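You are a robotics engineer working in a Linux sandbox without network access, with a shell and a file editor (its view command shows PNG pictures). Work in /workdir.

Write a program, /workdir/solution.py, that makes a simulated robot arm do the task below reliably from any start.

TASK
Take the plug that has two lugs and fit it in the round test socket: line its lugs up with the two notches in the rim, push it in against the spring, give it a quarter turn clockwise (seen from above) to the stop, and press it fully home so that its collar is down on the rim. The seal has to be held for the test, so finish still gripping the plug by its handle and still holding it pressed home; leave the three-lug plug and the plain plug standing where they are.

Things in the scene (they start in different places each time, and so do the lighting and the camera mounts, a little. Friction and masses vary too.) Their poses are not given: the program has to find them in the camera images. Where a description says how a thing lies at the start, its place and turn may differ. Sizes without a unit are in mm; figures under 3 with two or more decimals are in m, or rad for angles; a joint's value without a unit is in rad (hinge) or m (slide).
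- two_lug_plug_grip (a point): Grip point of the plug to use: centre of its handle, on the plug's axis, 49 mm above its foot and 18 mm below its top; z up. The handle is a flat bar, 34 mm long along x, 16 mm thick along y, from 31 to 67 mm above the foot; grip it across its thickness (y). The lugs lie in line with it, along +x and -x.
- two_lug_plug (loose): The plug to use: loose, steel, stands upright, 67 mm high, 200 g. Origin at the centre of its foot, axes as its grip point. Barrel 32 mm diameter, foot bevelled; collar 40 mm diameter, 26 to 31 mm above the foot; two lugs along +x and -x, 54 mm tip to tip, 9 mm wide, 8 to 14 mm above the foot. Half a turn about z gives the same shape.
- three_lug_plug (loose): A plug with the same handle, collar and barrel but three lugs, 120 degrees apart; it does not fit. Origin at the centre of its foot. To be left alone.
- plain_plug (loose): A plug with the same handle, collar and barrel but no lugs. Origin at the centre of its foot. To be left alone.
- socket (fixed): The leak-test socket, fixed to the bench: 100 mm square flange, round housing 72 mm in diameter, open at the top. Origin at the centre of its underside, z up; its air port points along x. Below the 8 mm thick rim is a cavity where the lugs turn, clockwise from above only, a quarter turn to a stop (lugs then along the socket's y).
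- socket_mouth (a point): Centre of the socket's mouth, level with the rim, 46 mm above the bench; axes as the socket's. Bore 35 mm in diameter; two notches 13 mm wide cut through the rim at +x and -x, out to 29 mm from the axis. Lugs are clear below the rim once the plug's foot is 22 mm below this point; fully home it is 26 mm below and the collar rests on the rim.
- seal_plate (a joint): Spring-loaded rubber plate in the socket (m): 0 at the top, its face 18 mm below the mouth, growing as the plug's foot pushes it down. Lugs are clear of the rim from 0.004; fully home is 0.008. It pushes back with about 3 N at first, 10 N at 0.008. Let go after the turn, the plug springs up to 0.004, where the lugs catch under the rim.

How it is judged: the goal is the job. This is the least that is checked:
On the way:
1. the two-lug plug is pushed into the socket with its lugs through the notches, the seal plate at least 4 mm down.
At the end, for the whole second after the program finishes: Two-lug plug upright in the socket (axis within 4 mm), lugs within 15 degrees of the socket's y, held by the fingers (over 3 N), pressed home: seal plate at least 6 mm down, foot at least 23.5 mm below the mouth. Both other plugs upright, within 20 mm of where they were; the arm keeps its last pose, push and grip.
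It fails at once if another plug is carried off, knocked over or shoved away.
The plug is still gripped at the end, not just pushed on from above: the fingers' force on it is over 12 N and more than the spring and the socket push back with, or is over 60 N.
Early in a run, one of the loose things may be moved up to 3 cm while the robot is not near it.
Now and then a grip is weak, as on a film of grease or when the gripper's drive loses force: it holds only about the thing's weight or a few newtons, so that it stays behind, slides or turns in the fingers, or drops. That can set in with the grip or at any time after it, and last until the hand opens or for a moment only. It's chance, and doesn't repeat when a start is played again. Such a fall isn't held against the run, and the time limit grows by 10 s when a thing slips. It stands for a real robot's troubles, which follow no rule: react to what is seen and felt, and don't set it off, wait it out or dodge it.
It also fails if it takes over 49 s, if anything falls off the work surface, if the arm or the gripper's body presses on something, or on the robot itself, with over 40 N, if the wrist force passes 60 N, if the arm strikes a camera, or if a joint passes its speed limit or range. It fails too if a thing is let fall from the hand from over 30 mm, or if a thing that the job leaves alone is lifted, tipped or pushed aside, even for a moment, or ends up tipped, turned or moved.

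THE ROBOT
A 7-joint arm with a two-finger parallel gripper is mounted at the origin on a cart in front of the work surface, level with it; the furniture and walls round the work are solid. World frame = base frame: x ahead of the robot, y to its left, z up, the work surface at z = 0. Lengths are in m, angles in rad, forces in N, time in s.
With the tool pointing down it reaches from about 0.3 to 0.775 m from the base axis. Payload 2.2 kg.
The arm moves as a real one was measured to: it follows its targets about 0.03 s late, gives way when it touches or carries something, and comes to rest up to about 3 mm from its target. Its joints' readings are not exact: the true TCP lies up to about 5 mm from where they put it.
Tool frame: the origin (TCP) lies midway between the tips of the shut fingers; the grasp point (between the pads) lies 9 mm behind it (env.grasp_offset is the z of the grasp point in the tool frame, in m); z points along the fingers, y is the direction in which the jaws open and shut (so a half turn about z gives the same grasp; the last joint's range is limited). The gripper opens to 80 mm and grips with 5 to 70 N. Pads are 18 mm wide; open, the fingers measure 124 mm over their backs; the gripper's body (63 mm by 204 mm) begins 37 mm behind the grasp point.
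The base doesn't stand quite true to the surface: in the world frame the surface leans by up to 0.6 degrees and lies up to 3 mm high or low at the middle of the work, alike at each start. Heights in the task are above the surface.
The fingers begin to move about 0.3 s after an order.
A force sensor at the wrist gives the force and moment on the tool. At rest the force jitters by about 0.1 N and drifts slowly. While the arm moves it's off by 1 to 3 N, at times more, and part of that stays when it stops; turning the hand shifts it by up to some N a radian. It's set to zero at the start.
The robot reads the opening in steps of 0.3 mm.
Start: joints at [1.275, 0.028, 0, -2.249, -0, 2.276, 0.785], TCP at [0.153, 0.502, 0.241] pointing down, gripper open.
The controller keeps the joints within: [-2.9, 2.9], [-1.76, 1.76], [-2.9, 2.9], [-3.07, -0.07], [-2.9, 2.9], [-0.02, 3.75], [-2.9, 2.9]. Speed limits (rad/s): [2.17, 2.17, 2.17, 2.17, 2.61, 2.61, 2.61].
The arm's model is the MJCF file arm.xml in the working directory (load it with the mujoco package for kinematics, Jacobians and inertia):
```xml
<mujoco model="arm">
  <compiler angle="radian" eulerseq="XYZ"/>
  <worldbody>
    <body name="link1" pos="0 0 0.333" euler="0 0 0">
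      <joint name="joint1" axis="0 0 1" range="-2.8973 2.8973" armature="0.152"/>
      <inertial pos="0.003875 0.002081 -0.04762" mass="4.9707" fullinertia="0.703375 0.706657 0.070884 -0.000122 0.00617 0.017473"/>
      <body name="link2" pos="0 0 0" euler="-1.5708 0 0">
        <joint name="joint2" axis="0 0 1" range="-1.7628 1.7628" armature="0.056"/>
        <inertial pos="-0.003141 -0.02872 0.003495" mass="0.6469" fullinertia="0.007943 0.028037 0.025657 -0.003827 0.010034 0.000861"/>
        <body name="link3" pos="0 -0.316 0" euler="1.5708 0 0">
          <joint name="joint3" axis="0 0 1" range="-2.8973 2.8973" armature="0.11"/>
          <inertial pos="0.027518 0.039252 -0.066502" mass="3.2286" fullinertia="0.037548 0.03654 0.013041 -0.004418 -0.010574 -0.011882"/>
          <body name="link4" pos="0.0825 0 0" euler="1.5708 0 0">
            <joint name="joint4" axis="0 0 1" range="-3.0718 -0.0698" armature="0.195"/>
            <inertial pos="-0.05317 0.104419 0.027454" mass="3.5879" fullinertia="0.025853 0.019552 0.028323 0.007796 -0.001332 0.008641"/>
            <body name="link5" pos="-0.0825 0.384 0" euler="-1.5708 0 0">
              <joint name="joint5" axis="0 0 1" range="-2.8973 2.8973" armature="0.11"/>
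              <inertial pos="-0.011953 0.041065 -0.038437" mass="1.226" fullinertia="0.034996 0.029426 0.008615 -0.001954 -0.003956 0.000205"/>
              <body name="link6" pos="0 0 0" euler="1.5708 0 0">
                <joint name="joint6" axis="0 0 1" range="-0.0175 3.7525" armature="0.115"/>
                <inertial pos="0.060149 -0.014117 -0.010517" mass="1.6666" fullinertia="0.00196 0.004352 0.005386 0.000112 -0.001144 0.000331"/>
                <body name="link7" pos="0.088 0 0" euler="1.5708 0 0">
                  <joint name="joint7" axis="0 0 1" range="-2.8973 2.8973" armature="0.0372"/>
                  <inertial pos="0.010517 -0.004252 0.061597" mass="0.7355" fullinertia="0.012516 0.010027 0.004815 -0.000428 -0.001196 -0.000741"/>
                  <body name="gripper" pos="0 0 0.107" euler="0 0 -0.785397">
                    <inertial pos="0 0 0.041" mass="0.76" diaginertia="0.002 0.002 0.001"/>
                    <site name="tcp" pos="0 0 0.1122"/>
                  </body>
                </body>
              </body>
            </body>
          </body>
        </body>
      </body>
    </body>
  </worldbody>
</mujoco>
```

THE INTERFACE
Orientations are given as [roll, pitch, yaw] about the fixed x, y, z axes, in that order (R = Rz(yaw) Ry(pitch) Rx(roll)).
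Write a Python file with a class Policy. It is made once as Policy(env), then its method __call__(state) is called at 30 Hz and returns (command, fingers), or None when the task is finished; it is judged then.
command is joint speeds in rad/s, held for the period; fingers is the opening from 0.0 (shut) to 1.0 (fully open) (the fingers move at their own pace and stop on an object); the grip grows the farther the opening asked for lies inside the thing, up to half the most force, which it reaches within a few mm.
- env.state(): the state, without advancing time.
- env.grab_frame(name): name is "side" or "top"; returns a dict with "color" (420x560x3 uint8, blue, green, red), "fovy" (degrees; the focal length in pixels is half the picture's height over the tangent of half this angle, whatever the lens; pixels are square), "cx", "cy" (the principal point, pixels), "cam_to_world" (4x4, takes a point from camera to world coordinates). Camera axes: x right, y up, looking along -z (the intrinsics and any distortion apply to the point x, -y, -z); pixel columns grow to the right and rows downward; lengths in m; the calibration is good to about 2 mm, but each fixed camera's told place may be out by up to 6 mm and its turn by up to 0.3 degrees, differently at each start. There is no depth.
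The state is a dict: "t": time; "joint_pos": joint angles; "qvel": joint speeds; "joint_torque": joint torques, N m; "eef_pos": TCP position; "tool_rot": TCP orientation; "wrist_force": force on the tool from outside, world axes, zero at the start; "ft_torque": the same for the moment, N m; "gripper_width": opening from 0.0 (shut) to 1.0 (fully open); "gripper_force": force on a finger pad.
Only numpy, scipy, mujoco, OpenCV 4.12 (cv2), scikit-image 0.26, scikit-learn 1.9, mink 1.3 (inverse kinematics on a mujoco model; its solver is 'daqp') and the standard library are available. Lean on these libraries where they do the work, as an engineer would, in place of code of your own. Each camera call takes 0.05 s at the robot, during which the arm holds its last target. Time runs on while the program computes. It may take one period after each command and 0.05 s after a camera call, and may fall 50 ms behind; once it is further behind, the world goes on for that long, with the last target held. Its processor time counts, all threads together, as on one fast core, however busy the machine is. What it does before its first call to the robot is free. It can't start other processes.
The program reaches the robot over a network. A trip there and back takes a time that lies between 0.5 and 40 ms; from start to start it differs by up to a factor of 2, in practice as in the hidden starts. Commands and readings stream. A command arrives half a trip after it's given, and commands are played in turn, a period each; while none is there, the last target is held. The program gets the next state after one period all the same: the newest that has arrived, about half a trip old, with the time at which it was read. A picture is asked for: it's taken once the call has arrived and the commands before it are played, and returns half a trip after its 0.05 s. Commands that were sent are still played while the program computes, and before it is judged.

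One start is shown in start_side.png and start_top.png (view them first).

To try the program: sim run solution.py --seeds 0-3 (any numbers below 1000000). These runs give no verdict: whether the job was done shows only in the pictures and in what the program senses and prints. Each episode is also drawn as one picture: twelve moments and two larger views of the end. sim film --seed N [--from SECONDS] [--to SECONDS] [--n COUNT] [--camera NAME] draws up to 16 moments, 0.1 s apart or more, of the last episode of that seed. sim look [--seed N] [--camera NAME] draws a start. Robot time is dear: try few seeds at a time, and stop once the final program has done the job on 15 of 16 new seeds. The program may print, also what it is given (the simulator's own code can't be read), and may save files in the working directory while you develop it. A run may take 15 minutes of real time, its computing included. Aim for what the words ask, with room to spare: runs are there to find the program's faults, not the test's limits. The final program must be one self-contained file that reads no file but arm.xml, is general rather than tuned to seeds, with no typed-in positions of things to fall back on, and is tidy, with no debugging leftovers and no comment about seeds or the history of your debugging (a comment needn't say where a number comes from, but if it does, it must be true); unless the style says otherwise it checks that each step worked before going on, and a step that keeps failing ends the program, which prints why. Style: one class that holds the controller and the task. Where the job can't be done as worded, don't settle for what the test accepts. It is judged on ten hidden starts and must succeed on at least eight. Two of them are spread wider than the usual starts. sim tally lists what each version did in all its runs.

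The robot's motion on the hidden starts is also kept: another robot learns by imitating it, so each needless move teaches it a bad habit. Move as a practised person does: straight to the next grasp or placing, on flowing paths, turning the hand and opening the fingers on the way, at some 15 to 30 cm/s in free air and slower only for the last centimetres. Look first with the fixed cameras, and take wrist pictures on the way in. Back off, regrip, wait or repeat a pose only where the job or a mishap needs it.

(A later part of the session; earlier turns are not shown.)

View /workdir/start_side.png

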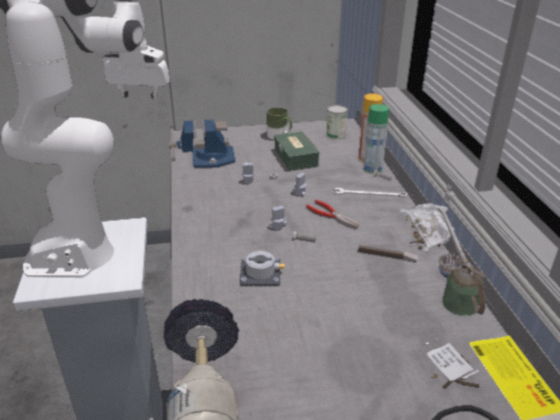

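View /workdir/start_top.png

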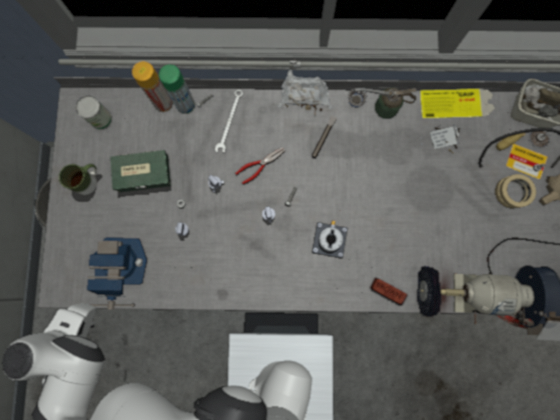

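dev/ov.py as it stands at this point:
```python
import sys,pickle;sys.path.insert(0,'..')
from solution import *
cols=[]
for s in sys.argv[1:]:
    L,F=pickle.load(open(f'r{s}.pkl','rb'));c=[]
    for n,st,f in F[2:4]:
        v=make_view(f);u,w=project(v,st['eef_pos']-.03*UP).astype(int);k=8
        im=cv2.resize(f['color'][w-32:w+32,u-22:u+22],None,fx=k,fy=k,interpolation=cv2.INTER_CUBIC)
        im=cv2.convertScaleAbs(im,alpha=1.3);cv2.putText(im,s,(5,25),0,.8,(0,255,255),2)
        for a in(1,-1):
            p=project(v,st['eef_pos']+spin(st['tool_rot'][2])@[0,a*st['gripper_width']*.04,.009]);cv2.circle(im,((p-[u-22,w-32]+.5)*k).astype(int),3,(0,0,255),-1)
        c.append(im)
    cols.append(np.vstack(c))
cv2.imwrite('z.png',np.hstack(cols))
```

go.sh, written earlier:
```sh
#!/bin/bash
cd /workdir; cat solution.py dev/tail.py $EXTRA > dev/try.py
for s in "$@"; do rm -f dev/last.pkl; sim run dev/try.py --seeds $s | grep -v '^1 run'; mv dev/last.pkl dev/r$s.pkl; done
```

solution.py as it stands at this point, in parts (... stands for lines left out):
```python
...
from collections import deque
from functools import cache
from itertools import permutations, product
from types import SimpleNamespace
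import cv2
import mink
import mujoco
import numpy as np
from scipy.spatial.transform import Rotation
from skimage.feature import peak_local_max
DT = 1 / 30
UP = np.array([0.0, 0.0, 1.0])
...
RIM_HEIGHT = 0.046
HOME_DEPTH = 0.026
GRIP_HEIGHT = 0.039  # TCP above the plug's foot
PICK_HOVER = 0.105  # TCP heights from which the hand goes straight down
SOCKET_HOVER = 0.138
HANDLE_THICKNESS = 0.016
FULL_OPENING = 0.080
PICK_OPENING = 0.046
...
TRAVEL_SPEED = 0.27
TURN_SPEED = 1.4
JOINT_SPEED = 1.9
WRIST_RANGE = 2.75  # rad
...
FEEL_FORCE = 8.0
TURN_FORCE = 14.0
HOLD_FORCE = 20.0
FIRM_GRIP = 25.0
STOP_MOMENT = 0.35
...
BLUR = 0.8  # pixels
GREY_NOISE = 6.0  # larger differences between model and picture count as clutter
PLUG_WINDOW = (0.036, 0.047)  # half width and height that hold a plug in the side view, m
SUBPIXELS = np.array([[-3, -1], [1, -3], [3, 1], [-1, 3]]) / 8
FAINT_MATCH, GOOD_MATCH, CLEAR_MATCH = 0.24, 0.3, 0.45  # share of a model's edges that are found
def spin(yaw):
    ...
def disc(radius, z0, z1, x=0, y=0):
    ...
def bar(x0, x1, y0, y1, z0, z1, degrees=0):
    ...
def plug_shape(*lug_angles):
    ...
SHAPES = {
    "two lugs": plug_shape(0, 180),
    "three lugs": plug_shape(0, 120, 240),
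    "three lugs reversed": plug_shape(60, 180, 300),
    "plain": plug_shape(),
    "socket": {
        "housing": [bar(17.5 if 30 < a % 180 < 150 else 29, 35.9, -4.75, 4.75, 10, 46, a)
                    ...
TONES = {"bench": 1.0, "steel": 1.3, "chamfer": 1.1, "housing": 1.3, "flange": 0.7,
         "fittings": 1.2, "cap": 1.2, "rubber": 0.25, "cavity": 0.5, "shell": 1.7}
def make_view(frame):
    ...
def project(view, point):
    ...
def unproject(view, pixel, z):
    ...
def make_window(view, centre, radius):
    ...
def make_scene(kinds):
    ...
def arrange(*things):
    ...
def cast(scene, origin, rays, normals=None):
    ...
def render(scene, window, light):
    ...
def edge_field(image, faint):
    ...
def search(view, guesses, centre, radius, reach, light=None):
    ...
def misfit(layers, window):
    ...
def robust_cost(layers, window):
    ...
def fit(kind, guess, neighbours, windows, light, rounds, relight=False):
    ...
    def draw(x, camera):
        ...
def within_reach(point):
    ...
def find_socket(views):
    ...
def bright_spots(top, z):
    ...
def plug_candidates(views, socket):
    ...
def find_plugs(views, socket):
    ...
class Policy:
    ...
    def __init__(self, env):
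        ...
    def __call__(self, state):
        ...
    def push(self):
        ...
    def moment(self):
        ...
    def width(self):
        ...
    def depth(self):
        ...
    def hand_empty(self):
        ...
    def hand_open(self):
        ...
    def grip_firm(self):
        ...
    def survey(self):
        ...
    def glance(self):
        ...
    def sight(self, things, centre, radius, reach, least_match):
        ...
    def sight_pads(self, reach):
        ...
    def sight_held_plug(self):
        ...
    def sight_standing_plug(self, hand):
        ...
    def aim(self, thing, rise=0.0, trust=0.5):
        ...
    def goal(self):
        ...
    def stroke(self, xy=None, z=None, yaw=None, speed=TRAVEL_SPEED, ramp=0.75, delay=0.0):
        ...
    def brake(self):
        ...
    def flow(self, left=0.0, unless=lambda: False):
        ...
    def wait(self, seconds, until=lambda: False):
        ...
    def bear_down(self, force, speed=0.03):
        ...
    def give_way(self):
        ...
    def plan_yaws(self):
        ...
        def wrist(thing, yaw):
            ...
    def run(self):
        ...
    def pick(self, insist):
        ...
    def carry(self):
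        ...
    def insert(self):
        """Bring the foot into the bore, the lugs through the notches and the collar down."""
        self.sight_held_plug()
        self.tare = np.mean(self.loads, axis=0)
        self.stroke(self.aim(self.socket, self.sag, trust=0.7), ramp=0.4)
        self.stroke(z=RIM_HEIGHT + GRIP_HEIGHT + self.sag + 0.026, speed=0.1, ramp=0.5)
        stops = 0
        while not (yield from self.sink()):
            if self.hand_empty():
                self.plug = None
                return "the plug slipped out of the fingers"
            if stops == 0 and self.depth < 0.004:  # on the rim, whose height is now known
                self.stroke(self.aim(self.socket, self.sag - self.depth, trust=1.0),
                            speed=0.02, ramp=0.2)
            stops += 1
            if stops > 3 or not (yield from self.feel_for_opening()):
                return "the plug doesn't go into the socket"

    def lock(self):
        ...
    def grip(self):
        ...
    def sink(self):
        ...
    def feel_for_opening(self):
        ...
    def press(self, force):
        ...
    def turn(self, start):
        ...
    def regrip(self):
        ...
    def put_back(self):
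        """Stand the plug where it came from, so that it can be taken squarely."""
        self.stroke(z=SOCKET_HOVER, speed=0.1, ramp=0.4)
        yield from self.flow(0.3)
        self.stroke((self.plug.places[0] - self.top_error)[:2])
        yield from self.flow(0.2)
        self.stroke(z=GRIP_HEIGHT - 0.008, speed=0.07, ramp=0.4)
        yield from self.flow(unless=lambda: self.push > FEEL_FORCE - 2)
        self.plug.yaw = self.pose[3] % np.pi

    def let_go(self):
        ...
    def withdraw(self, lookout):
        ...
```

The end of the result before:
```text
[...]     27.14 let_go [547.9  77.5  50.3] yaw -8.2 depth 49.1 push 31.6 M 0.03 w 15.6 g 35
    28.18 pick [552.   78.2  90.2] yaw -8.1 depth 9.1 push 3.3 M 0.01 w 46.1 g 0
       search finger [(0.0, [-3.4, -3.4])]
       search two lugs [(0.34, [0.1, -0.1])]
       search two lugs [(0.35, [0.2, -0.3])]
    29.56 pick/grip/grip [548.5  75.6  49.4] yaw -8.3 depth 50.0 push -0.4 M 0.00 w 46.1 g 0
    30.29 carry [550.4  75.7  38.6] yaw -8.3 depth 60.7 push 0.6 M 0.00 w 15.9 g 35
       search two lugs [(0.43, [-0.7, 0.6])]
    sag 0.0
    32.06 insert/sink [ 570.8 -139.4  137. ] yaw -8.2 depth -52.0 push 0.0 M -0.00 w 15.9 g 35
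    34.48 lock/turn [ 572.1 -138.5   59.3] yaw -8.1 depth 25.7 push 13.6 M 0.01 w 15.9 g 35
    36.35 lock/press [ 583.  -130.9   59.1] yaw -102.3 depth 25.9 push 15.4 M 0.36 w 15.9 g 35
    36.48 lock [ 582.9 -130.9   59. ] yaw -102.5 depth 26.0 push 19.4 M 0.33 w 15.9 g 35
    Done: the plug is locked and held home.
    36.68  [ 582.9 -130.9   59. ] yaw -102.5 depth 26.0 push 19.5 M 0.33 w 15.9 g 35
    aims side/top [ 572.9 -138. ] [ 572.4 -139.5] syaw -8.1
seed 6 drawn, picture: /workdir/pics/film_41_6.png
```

```bash
cd /workdir; python - <<'E'
s=open('solution.py').read()
def rep(a,b):
    global s
    assert s.count(a)==1,a
    s=s.replace(a,b)
rep('self.aim(self.socket, self.sag, trust=0.7)','self.aim(self.socket, trust=0.7)')
rep('''self.aim(self.socket, self.sag - self.depth, trust=1.0),
                            speed=0.02''','''self.aim(self.socket, -self.depth, trust=1.0), speed=0.02''')
rep('''        self.stroke(z=GRIP_HEIGHT - 0.008, speed=0.07, ramp=0.4)
        yield from self.flow(unless=lambda: self.push > FEEL_FORCE - 2)
''','''        self.stroke(z=GRIP_HEIGHT + 0.03, speed=0.15, ramp=0.4)
        yield from self.flow(0.1)
        while self.push < 4 and self.pose[2] > GRIP_HEIGHT - 0.01:
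            self.bear_down(FEEL_FORCE)
            yield
''')
open('solution.py','w').write(s)
E
cd dev; cat > injB.py <<'E'
_B2=Policy
class Policy(_B2):
    n=0
    def insert(s):
        s.n+=1
        if s.n==1: s.tare=np.mean(s.loads,axis=0);return 'injected'
        return (yield from super().insert())
    def grip(s):
        if s.n==1: s.stroke(z=GRIP_HEIGHT+.012,ramp=.2)
        return (yield from super().grip())
E
EXTRA=dev/injB.py ./go.sh 8 | cut -c1-150
```

```bash
cd /workdir/dev; ./go.sh 20 21 22 23 24 25 | grep -v -e 'printed' -e 'lock/press' -e ' lock \[' -e 'pick' | cut -c1-150
```

```text
seed 8: ran (24.49 s, 1.94 s of it while the program computed)
  peaks (forces smoothed over 0.04 s; joint_speed as a share of its limit): {'wrist_N': 19.58, 'joint_speed': 0.62}
  printed:
       search finger [(0.68, [0.1, 2.1])]
    0.00 pick [152.9 501.3 240.5] yaw 73.0 depth -155.5 push 0.0 M -0.00 w 79.9 g 0
       search finger [(0.62, [0.3, -0.4])]
       search two lugs [(-0.01, [1.4, -1.4])]
       search two lugs [(0.5, [4.9, -1.7])]
    5.42 pick/grip/grip [510.1 121.4  50.1] yaw 68.7 depth 34.9 push -1.1 M -0.00 w 46.1 g 0
    6.16 carry [512.3 122.   38.4] yaw 68.7 depth 46.6 push -0.7 M 0.00 w 15.9 g 35
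    Attempt 1: injected.
    8.32 put_back [ 426.5 -191.2  137. ] yaw 19.6 depth -52.0 push -0.1 M -0.00 w 15.9 g 35
    12.16 let_go [511.7 121.8  38.4] yaw 19.5 depth 46.6 push 4.1 M -0.00 w 15.9 g 24
    13.19 pick [516.2 122.7  88.4] yaw 19.5 depth -3.4 push 2.8 M 0.01 w 46.1 g 0
       search finger [(0.59, [-0.1, -0.1])]
       search two lugs [(0.5, [-0.4, 0.4])]
       search two lugs [(0.48, [0.1, -0.1])]
    14.57 pick/grip/grip [510.2 121.   49.6] yaw 19.5 depth 35.4 push -0.9 M 0.00 w 46.1 g 0
    15.31 carry [511.7 121.3  50.7] yaw 19.5 depth 34.3 push -0.2 M 0.01 w 15.6 g 35
       search two lugs [(0.46, [0.6, 3.1])]
    17.48 insert/insert/sink [ 426.7 -191.5  137. ] yaw 19.5 depth -42.9 push -0.2 M -0.00 w 15.6 g 35
    Renewing the grip in the socket.
    19.76 lock/regrip [ 425.6 -190.5   71.5] yaw 19.5 depth 13.5 push 13.3 M -0.01 w 15.6 g 35
    20.29 lock/regrip/grip/grip [ 426.1 -190.6   65.8] yaw 19.5 depth 19.2 push 2.3 M 0.00 w 33.8 g 0
    20.93 lock/regrip/press [ 427.  -191.1   66.6] yaw 19.5 depth 18.4 push 3.1 M -0.00 w 15.9 g 35
    21.39 lock/turn [ 427.  -191.    58.7] yaw 19.5 depth 26.3 push 13.5 M -0.01 w 15.9 g 35
    22.79 lock/press [ 427.2 -191.6   58.5] yaw -68.7 depth 26.5 push 14.3 M 0.35 w 15.9 g 35
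    22.99 lock [ 427.1 -191.6   58.4] yaw -69.0 depth 26.6 push 20.9 M 0.28 w 15.9 g 35
    Done: the plug is locked and held home.
    23.19  [ 427.1 -191.6   58.4] yaw -69.0 depth 26.6 push 20.8 M 0.28 w 15.9 g 35
    aims side/top [ 426.  -189.6] [ 425.6 -192.7] syaw 19.6
seed 8 drawn, picture: /workdir/pics/film_42_8.png
```

```text
seed 20: ran (13.28 s, 1.25 s of it while the program computed)
  peaks (forces smoothed over 0.04 s; joint_speed as a share of its limit): {'wrist_N': 18.97, 'joint_speed': 0.62}
       search finger [(0.61, [-1.3, 2.6])]
       search finger [(0.22, [1.7, 1.3])]
       search two lugs [(0.23, [0.1, 1.4])]
       search two lugs [(0.7, [0.7, 3.6])]
    5.40 carry [480.5 119.3  38.8] yaw 117.4 depth 46.2 push -0.7 M -0.01 w 15.9 g 35
       search two lugs [(0.43, [2.7, -2.1])]
    7.80 insert/sink [ 497.1 -239.3  137.3] yaw 1.3 depth -52.2 push 0.0 M 0.00 w 15.9 g 35
    10.18 lock/turn [ 489.8 -241.1   60.2] yaw 1.2 depth 24.8 push 13.4 M 0.01 w 15.6 g 35
    Done: the plug is locked and held home.
    11.98  [ 491.6 -240.5   60.1] yaw -87.6 depth 24.9 push 19.2 M 0.30 w 15.9 g 35
    aims side/top [ 490.1 -241.3] [ 490.  -241.6] syaw 1.3
seed 20 drawn, picture: /workdir/pics/film_43_20.png
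seed 21: ran (34.95 s, 1.99 s of it while the program computed)
  peaks (forces smoothed over 0.04 s; joint_speed as a share of its limit): {'wrist_N': 19.89, 'joint_speed': 0.62}
       search finger [(0.68, [-2.2, 1.8])]
       search finger [(0.65, [0.1, 0.1])]
       search two lugs [(0.32, [0.4, -0.2])]
       search two lugs [(0.35, [-0.1, -1.1])]
    5.00 carry [544.1 157.   38.7] yaw 133.4 depth 46.3 push -0.3 M -0.01 w 15.9 g 35
       search two lugs [(0.27, [-4.7, -0.9])]
    7.13 insert/sink [ 628.4 -144.4  137.2] yaw 151.6 depth -52.2 push 0.1 M -0.00 w 15.9 g 35
    8.48 insert/feel_for_opening [ 638.3 -150.1   85.9] yaw 151.6 depth -0.9 push 5.4 M -0.01 w 15.9 g 35
    Attempt 1: the plug doesn't go into the socket.
    12.82 put_back [ 641.9 -150.    85.8] yaw 152.4 depth -0.8 push 6.0 M 0.02 w 15.9 g 35
    17.18 let_go [544.1 156.8  38.7] yaw 151.6 depth 46.3 push 11.2 M -0.04 w 15.9 g 35
       search finger [(0.52, [3.3, 0.3])]
       search two lugs [(0.08, [0.4, -0.2])]
       search two lugs [(0.29, [2.3, -0.9])]
    Attempt 2: the plug is no longer where it was seen.
    18.95 let_go [553.6 150.5 105.1] yaw 151.5 depth -20.2 push 1.9 M 0.00 w 46.1 g 0
    19.20 withdraw [553.9 150.5 105.2] yaw 151.5 depth -20.2 push 2.1 M -0.00 w 46.1 g 0
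       search finger [(0.68, [0.6, 0.4])]
       search finger [(0.48, [-0.3, -0.4])]
       search two lugs [(0.32, [-0.4, -0.1])]
       search two lugs [(0.31, [0.1, -0.2])]
    27.23 carry [551.7 154.8  38.8] yaw 151.7 depth 46.2 push -0.1 M 0.01 w 15.9 g 35
       search two lugs [(0.29, [-0.4, -0.4])]
    29.37 insert/sink [ 628.5 -147.5  137.2] yaw 151.6 depth -52.2 push -0.2 M -0.00 w 15.9 g 35
    31.75 lock/turn [ 628.5 -149.    59.9] yaw 151.6 depth 25.1 push 13.2 M -0.01 w 15.9 g 35
    Done: the plug is locked and held home.
    33.65  [ 627.9 -148.7   59.9] yaw 62.3 depth 25.1 push 19.7 M 0.35 w 15.6 g 35
    aims side/top [ 628.2 -149.6] [ 629.2 -146.6] syaw 331.6
seed 21 drawn, picture: /workdir/pics/film_44_21.png
seed 22: ran (12.98 s, 1.05 s of it while the program computed)
  peaks (forces smoothed over 0.04 s; joint_speed as a share of its limit): {'wrist_N': 18.59, 'joint_speed': 0.62}
       search finger [(0.7, [-2.1, -1.4])]
       search finger [(0.71, [0.2, 0.3])]
       search two lugs [(0.35, [0.4, -0.4])]
       search two lugs [(0.34, [-0.1, -0.3])]
    4.83 carry [435.8 198.9  38.6] yaw 50.3 depth 46.4 push -0.6 M -0.01 w 15.9 g 35
       search two lugs [(0.6, [0.9, 0.9])]
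    7.43 insert/sink [ 587.7 -219.4  136.9] yaw 10.7 depth -51.9 push -0.4 M -0.00 w 15.9 g 35
    9.88 lock/turn [ 585.5 -216.6   60.5] yaw 10.6 depth 24.5 push 13.2 M -0.01 w 15.6 g 35
    Done: the plug is locked and held home.
    11.68  [ 586.8 -217.2   60.2] yaw -77.9 depth 24.8 push 19.8 M 0.36 w 15.9 g 35
    aims side/top [ 586.2 -215.6] [ 585.5 -218.1] syaw 10.6
seed 22 drawn, picture: /workdir/pics/film_45_22.png
seed 23: ran (13.58 s, 1.32 s of it while the program computed)
  peaks (forces smoothed over 0.04 s; joint_speed as a share of its limit): {'wrist_N': 18.15, 'joint_speed': 0.62}
       search finger [(0.69, [-3.3, -0.1])]
       search finger [(0.7, [1.2, 0.6])]
       search two lugs [(-0.0, [1.3, -0.4])]
       search two lugs [(0.53, [4.7, 2.1])]
    5.57 carry [645.6 279.5  38.8] yaw 136.5 depth 46.2 push -0.6 M 0.01 w 15.9 g 35
       search two lugs [(0.31, [1.7, -0.7])]
    8.10 insert/sink [439.7 -86.3 136.8] yaw 153.1 depth -51.8 push -0.2 M -0.00 w 15.9 g 35
    10.62 lock/turn [433.9 -86.5  58.7] yaw 153.1 depth 26.3 push 13.7 M 0.00 w 15.9 g 35
    Done: the plug is locked and held home.
    12.28  [439.8 -84.3  58.6] yaw 65.0 depth 26.4 push 19.8 M 0.34 w 15.6 g 35
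    aims side/top [434.  -87.7] [434.2 -85.9] syaw 333.1
seed 23 drawn, picture: /workdir/pics/film_46_23.png
seed 24: ran (25.18 s, 2.91 s of it while the program computed)
  peaks (forces smoothed over 0.04 s; joint_speed as a share of its limit): {'wrist_N': 19.04, 'joint_speed': 0.61}
       search finger [(0.7, [-1.6, 2.9])]
       search finger [(0.41, [0.4, -1.2])]
       search two lugs [(-0.05, [0.4, 1.4])]
       search two lugs [(0.16, [-1.8, 7.2])]
    Attempt 1: the plug is no longer where it was seen.
    3.65 let_go [541.3 279.  105.2] yaw 156.2 depth -20.2 push -0.3 M -0.03 w 46.1 g 0
    3.90 withdraw [541.3 279.2 105.2] yaw 156.2 depth -20.2 push -0.1 M -0.02 w 46.1 g 0
       search finger [(0.72, [-0.1, 0.1])]
       search finger [(0.53, [-0.1, -1.1])]
       search two lugs [(0.11, [1.4, 0.3])]
       search two lugs [(0.22, [-12.4, 4.7])]
    Attempt 2: the plug is no longer where it was seen.
    9.69 let_go [531.6 251.3 105.2] yaw 156.6 depth -20.2 push 0.1 M -0.02 w 46.1 g 0
    9.95 withdraw [531.5 251.3 105.2] yaw 156.6 depth -20.2 push 0.1 M -0.02 w 46.1 g 0
       search finger [(0.69, [0.2, 1.3])]
       search finger [(0.48, [-0.3, -1.6])]
       search two lugs [(0.12, [-1.4, 1.4])]
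       search two lugs [(0.23, [-12.4, 4.4])]
    17.17 carry [531.5 247.9  38.8] yaw 158.0 depth 46.2 push -0.6 M 0.01 w 15.9 g 35
       search two lugs [(0.44, [0.6, 0.4])]
    19.60 insert/sink [ 566.7 -146.3  137.2] yaw -179.7 depth -52.2 push -0.2 M -0.00 w 15.9 g 35
    22.02 lock/turn [ 564.9 -145.6   59.8] yaw -179.6 depth 25.2 push 13.5 M -0.01 w 15.9 g 35
    Done: the plug is locked and held home.
    23.88  [ 563.8 -149.4   59.9] yaw 91.1 depth 25.1 push 19.0 M 0.35 w 15.9 g 35
    aims side/top [ 564.6 -146.2] [ 565.3 -143.3] syaw 0.4
seed 24 drawn, picture: /workdir/pics/film_47_24.png
seed 25: ran (13.83 s, 1.43 s of it while the program computed)
  peaks (forces smoothed over 0.04 s; joint_speed as a share of its limit): {'wrist_N': 19.17, 'joint_speed': 0.61}
       search finger [(0.66, [-0.1, -1.9])]
       search finger [(0.76, [-0.2, 0.1])]
       search two lugs [(0.3, [-0.1, -0.6])]
       search two lugs [(0.31, [-0.2, -0.7])]
    6.02 carry [555.7  15.8  38.8] yaw 114.5 depth 46.2 push -1.0 M 0.00 w 15.9 g 35
       search two lugs [(0.55, [-0.7, 0.6])]
    8.25 insert/sink [ 531.  -322.8  136.9] yaw 170.3 depth -51.9 push 0.1 M 0.00 w 15.9 g 35
    10.70 lock/turn [ 531.6 -323.2   60.1] yaw 170.3 depth 24.9 push 13.2 M -0.01 w 15.9 g 35
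    Done: the plug is locked and held home.
    12.53  [ 531.3 -325.2   60. ] yaw 81.5 depth 25.0 push 19.3 M 0.35 w 15.6 g 35
    aims side/top [ 532.5 -321.1] [ 532.  -322.7] syaw 350.4
seed 25 drawn, picture: /workdir/pics/film_48_25.png
```

```bash
cd /workdir/dev; sed -i 's/in F\[2:4\]/in ([F[5],F[-1]] if s=="24" else F[2:4])/' ov.py; python ov.py 21 24 23 25 22
```

View /workdir/dev/z.png

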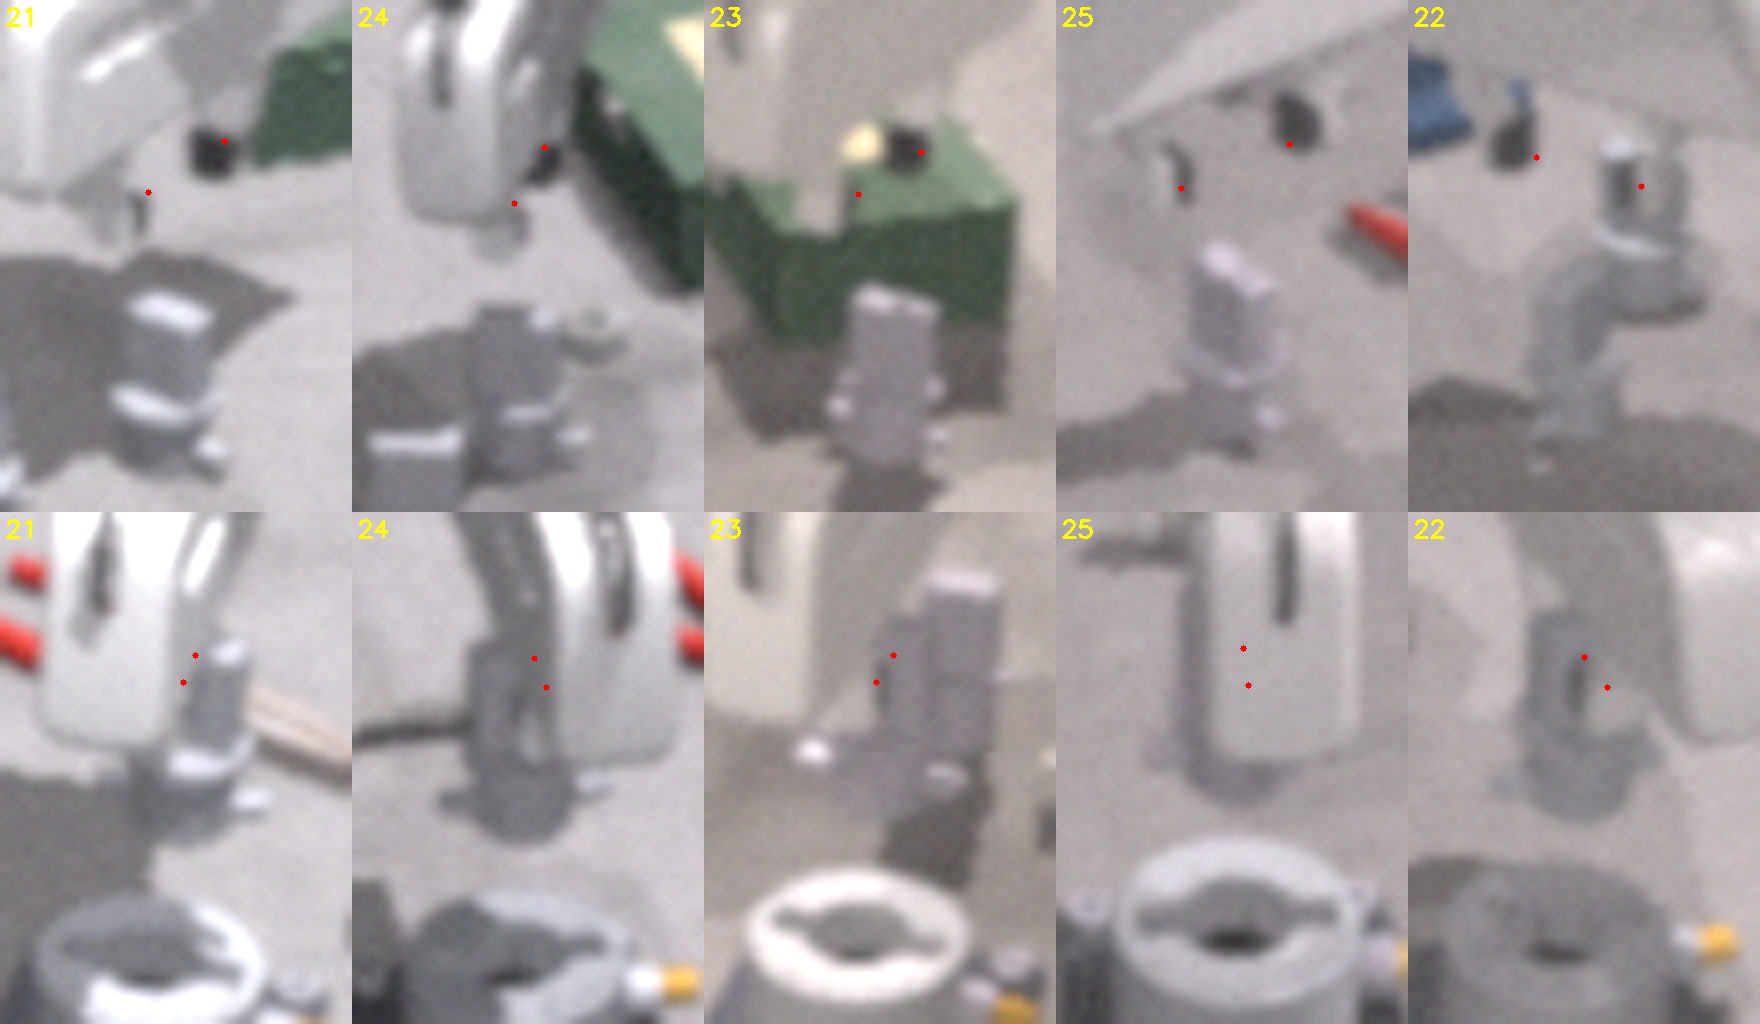

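```bash
cd /workdir/dev; cat > mk.py <<'E'
import sys,pickle,os;sys.path.insert(0,'..')
from solution import *
mv={2:(4.5,-2.1),3:(7.1,.9),9:(5.1,-.3),8:(4.9,-1.7),20:(.7,3.6),23:(4.7,2.1)}
cases=[]
for s in [0,1,2,3,4,5,6,7,8,9,10,11,14,20,21,22,23,24,25]:
    L,F=pickle.load(open(f'r{s}.pkl','rb'))
    if s==4:F=F[3:]
    if s==24:F=F[6:]
    V=[make_view(f[2]) for f in F];S=find_socket(V[:2]);pls=find_plugs(V[:2],S);pl=pls[0]
    def hand(st,off=0):
        p=st['eef_pos']+off;y=st['tool_rot'][2];w=st['gripper_width']*.04
        return [('finger',p+spin(a)@[0,w,0],spin(a)) for a in(y,y+np.pi)]+[('palm',p,spin(y))]
    p=F[1][1]['eef_pos']+.009*UP;(m,px),=search(V[1],[hand(F[1][1])],p,(.06,.035),.017);v=V[1]
    off=v.eye+(v.matrix[2]@(p-v.eye))*np.linalg.solve(v.matrix,[*px,1])-p
    w=make_window(v,pl.places[1]+.031*UP,PLUG_WINDOW);ly=render(arrange(('two lugs',pl.places[1],spin(pl.yaw))),w,pl.light)
    steel=np.median(w.colours[ly[:,1]-ly[:,-1]>.9],axis=0)
    cases.append((f's{s}',V[2],[('two lugs',pl.places[1],spin(pl.yaw))]+hand(F[2][1],off),pl.places[1]+.033*UP,(.036,.024),np.array(mv.get(s,(0,0))),pl.light,steel))
    if s in(6,8):continue
    st=F[3][1];foot=st['eef_pos']-.039*UP+off
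    e=[l for l in L if l['ph'].endswith('turn')][0]['eef_pos']
    true=S.places[1]+.02*UP+st['eef_pos']-e
    t=project(v,true+.03*UP)-project(v,foot+.03*UP)
    if s==21:t=np.array([1.9,-.8])
    cases.append((f'h{s}',V[3],[('two lugs',foot,spin(st['tool_rot'][2]))]+hand(st,off),foot+.03*UP,(.016,.02),t,pl.light,steel))
pickle.dump(cases,open('cases.pkl','wb'))
E
cat > t9.py <<'E'
import sys,pickle,os;sys.path.insert(0,'..')
from solution import *
SHAPES['palm']={'shell':[bar(-19,19,-100,100,46,80),bar(-26,26,-100,100,80,112),disc(45,112,260)]}
cases=sorted(pickle.load(open('cases.pkl','rb')),key=lambda c:c[0][0])
for n,v,th,c,reach,t,light,steel in cases:
    w=make_window(v,c,PLUG_WINDOW);r=make_window(v,c,np.add(PLUG_WINDOW,reach));im=r.colours.reshape(*r.size,3);E=edge_field(im,1.5)
    sc=arrange(*th);k=len(sc.tones);ly=render(sc,w,light).reshape(*w.size,-1)
    def M(mo):return cv2.matchTemplate(E,mo,cv2.TM_CCORR)/(np.linalg.norm(mo,axis=2).sum()+3)
    A=M(edge_field(ly[...,1],.4))
    C=M(edge_field(np.dstack([ly[...,1]-ly[...,k+1],ly[...,k+1]]),.3))
    lit=ly[...,k+1]*ly[...,-1]; dull=ly[...,1]-ly[...,k+1]
    tone=np.exp(-((im-steel)**2).mean(2)/(2*6**2)).astype(np.float32)
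    inner=((ly[...,1]>.8)&(lit<.1)).astype(np.float32);ring=((cv2.dilate(ly[...,1],np.ones((5,5)))>.5)&(ly[...,1]<.2)).astype(np.float32)
    D=cv2.matchTemplate(tone,inner/inner.sum()-ring/ring.sum(),cv2.TM_CCORR)
    D2=cv2.matchTemplate(tone,inner/inner.sum(),cv2.TM_CCORR)
    o=n.ljust(4)
    for X in(A,C,D,D2,(2*C+D)/3,C*np.sqrt(D2.clip(0))):
        X=cv2.resize(X,None,None,8,8,cv2.INTER_LANCZOS4);g=(np.indices(X.shape)[::-1].transpose(1,2,0)-3.5)/8+r.corner-w.corner-t
        d=np.linalg.norm(g,axis=2);i=np.unravel_index(np.where(d<2,X,-9).argmax(),X.shape)
        o+=' | %.2f/%.2f %4.1f %4.1f'%(X[i],X[d>3.5].max(),*g[i])
    print(o)
E
export OPENBLAS_NUM_THREADS=1; python mk.py; python t9.py
```

```text
h0   | 0.72/0.26 -0.2 -0.1 | 0.72/0.26 -0.2 -0.1 | 0.86/0.54 -0.2 -0.8 | 0.87/0.72 -0.1 -0.7 | 0.76/0.34 -0.2 -0.2 | 0.67/0.21 -0.1 -0.2
h1   | 0.69/0.32  0.3 -0.3 | 0.69/0.32  0.3 -0.3 | 0.51/0.33 -0.3 -0.5 | 0.57/0.48 -0.5 -0.2 | 0.62/0.31  0.2 -0.3 | 0.51/0.21  0.2 -0.3
h2   | 0.57/0.30  0.0 -0.2 | 0.59/0.30  0.0 -0.2 | 0.72/0.48 -0.5 -0.9 | 0.80/0.67 -0.1 -0.8 | 0.62/0.28 -0.1 -0.3 | 0.52/0.20  0.0 -0.3
h3   | 0.61/0.37  0.0  0.1 | 0.61/0.37  0.0  0.1 | 0.74/0.46  0.1 -0.2 | 0.82/0.65  0.3  0.3 | 0.65/0.37  0.0 -0.1 | 0.55/0.28  0.0  0.1
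h4   | 0.64/0.32 -0.2 -0.6 | 0.64/0.32 -0.2 -0.6 | 0.68/0.45 -1.1 -0.9 | 0.74/0.63 -0.9 -0.2 | 0.64/0.36 -0.3 -0.6 | 0.54/0.25 -0.3 -0.4
h5   | 0.44/0.40 -0.2 -1.6 | 0.47/0.38 -0.1 -1.5 | 0.70/0.59  0.9 -1.1 | 0.79/0.77  0.0 -0.3 | 0.53/0.38  0.2 -1.3 | 0.41/0.26  0.0 -1.5
h7   | 0.81/0.32 -0.1 -0.3 | 0.81/0.32 -0.1 -0.3 | 0.76/0.48 -0.1 -0.9 | 0.77/0.57 -0.1 -0.8 | 0.79/0.36 -0.1 -0.4 | 0.71/0.24 -0.1 -0.4
h9   | 0.56/0.23  0.2  0.0 | 0.55/0.25  0.2 -0.1 | 0.52/0.41  0.6 -0.2 | 0.54/0.45  0.1 -0.3 | 0.54/0.30  0.2 -0.1 | 0.40/0.17  0.2 -0.1
h10  | 0.54/0.44 -0.2 -1.0 | 0.54/0.44 -0.2 -1.0 | 0.33/0.41 -0.6 -1.9 | 0.51/0.57 -1.2 -1.5 | 0.45/0.36 -0.4 -1.4 | 0.36/0.25 -0.5 -1.2
h11  | 0.32/0.17  0.0  0.9 | 0.36/0.19 -0.2  1.1 | 0.17/0.21 -0.6  1.9 | 0.69/0.71 -0.6  1.9 | 0.29/0.17 -0.3  1.4 | 0.30/0.15 -0.2  1.3
h14  | 0.54/0.20 -0.2 -0.2 | 0.51/0.21  0.2 -0.1 | 0.48/0.33  0.1 -0.1 | 0.55/0.47  0.1  0.3 | 0.50/0.25  0.2 -0.1 | 0.38/0.14  0.2 -0.1
h20  | 0.43/0.40 -0.2 -0.3 | 0.38/0.33 -0.2 -0.3 | 0.47/0.32  0.8 -0.4 | 0.55/0.52  0.6 -0.3 | 0.40/0.29  0.1 -0.3 | 0.28/0.19 -0.0 -0.3
h21  | 0.25/0.28  0.8  0.6 | 0.29/0.21  0.5  0.9 | 0.16/0.22 -1.6  1.1 | 0.31/0.45 -1.5  1.4 | 0.22/0.17  0.4  0.9 | 0.15/0.10  0.4  0.9
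h22  | 0.59/0.26 -0.1 -0.3 | 0.59/0.26 -0.1 -0.3 | 0.68/0.50  0.2 -0.8 | 0.80/0.70  0.5 -0.8 | 0.62/0.32 -0.0 -0.4 | 0.52/0.21 -0.0 -0.3
h23  | 0.30/0.27 -0.1 -0.1 | 0.30/0.26  0.0 -0.0 | 0.22/0.23 -1.3  1.4 | 0.50/0.50 -1.2  1.4 | 0.26/0.20 -0.1 -0.0 | 0.20/0.17 -0.1 -0.0
h24  | 0.44/0.28  0.1 -0.1 | 0.44/0.28  0.1 -0.1 | 0.58/0.45  0.6 -1.1 | 0.74/0.71  1.4 -1.4 | 0.47/0.21  0.2 -0.4 | 0.37/0.19  0.1 -0.2
h25  | 0.48/0.43 -0.1 -0.4 | 0.48/0.43 -0.1 -0.4 | 0.51/0.59  1.6 -1.1 | 0.65/0.75  1.1 -1.6 | 0.46/0.48  1.1 -1.6 | 0.36/0.37  0.2 -1.0
s0   | 0.57/0.22  0.2 -0.3 | 0.57/0.22  0.2 -0.3 | 0.83/0.61 -0.2 -0.2 | 0.87/0.75 -0.1 -0.2 | 0.66/0.34  0.1 -0.3 | 0.53/0.18  0.2 -0.3
s1   | 0.42/0.25  0.1  0.8 | 0.33/0.22  0.1 -0.1 | 0.37/0.40  0.4  0.9 | 0.46/0.43  0.3 -1.3 | 0.34/0.21  0.1 -0.1 | 0.22/0.10  0.2 -0.2
s2   | 0.34/0.22  0.1 -0.3 | 0.44/0.22 -0.2 -0.2 | 0.67/0.50  0.3 -0.7 | 0.74/0.66  0.2 -0.7 | 0.51/0.23 -0.2 -0.2 | 0.38/0.11 -0.2 -0.2
s3   | 0.68/0.22 -0.0  0.0 | 0.68/0.22 -0.0  0.0 | 0.86/0.61 -0.0  0.0 | 0.89/0.73  0.1  0.2 | 0.74/0.35 -0.0  0.0 | 0.64/0.19 -0.0  0.0
s4   | 0.51/0.24 -0.3 -0.2 | 0.51/0.24 -0.3 -0.2 | 0.68/0.44 -0.1  0.1 | 0.76/0.65  0.2  0.2 | 0.57/0.31 -0.2 -0.2 | 0.45/0.19 -0.2 -0.2
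s5   | 0.39/0.26  0.1  0.8 | 0.48/0.21  0.1 -0.1 | 0.42/0.35  0.1  0.6 | 0.65/0.61 -0.3  0.4 | 0.45/0.25  0.1  0.1 | 0.38/0.16  0.1 -0.1
s6   | 0.44/0.28  0.1 -0.4 | 0.44/0.29 -0.1 -0.2 | 0.63/0.52 -0.3 -0.8 | 0.69/0.63 -0.3 -0.1 | 0.50/0.29 -0.1 -0.3 | 0.37/0.14 -0.1 -0.2
s7   | 0.40/0.18  0.4 -0.1 | 0.40/0.18  0.4 -0.1 | 0.59/0.42 -0.9 -0.1 | 0.76/0.65 -0.6  0.1 | 0.45/0.25  0.1 -0.1 | 0.35/0.15  0.3 -0.1
s8   | 0.50/0.24  0.0  0.0 | 0.50/0.24  0.0  0.0 | 0.52/0.45  0.2 -0.1 | 0.64/0.58 -1.0  0.5 | 0.51/0.21  0.0  0.0 | 0.39/0.12  0.0  0.0
s9   | 0.47/0.28  0.1 -0.1 | 0.58/0.23 -0.2 -0.8 | 0.58/0.39 -0.3  0.2 | 0.61/0.43 -0.0 -0.1 | 0.58/0.22 -0.2 -0.6 | 0.45/0.12 -0.2 -0.6
s10  | 0.40/0.27  0.3  0.1 | 0.40/0.27  0.2 -0.1 | 0.33/0.36  1.7  1.1 | 0.50/0.50  0.6  0.9 | 0.36/0.28  0.3  0.1 | 0.27/0.19  0.2 -0.1
s11  | 0.44/0.24 -0.1 -0.7 | 0.42/0.34 -0.2 -0.4 | 0.46/0.33 -0.2 -0.6 | 0.68/0.61 -0.1  0.4 | 0.43/0.33 -0.2 -0.4 | 0.35/0.26 -0.2 -0.3
s14  | 0.63/0.30 -0.3 -0.3 | 0.39/0.23 -0.4 -0.6 | 0.74/0.54 -0.1 -0.6 | 0.76/0.70 -0.1 -0.6 | 0.51/0.30 -0.3 -0.6 | 0.34/0.18 -0.3 -0.6
s20  | 0.70/0.23 -0.0 -0.0 | 0.57/0.19 -0.0  0.3 | 0.57/0.44 -0.5  0.6 | 0.57/0.49 -0.5  0.6 | 0.56/0.25 -0.1  0.3 | 0.42/0.13 -0.1  0.3
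s21  | 0.35/0.30 -0.1 -1.1 | 0.53/0.32 -0.1  0.2 | 0.29/0.24 -0.4  1.9 | 0.45/0.39 -0.6 -0.1 | 0.44/0.25 -0.1  0.1 | 0.35/0.17 -0.1  0.2
s22  | 0.34/0.16 -0.1 -0.3 | 0.34/0.16 -0.1 -0.3 | 0.49/0.46 -0.4 -0.4 | 0.64/0.61 -0.6  0.2 | 0.39/0.21 -0.1 -0.3 | 0.27/0.10 -0.1 -0.3
s23  | 0.53/0.34 -0.0 -0.0 | 0.43/0.28 -0.1  0.2 | 0.41/0.29  0.2  0.3 | 0.44/0.38 -0.1 -0.7 | 0.42/0.28 -0.0  0.2 | 0.29/0.17 -0.1  0.2
s24  | 0.15/0.23 -1.1  1.7 | 0.18/0.22 -1.3  1.2 | 0.44/0.35  0.4  0.7 | 0.64/0.62 -1.9 -0.1 | 0.25/0.24 -1.2  1.2 | 0.14/0.16 -1.3  1.2
s25  | 0.31/0.23 -0.2 -0.7 | 0.36/0.22 -0.3 -0.2 | 0.41/0.45 -0.4  1.9 | 0.51/0.54 -0.8  0.2 | 0.37/0.25 -0.3 -0.2 | 0.25/0.12 -0.3 -0.2
```

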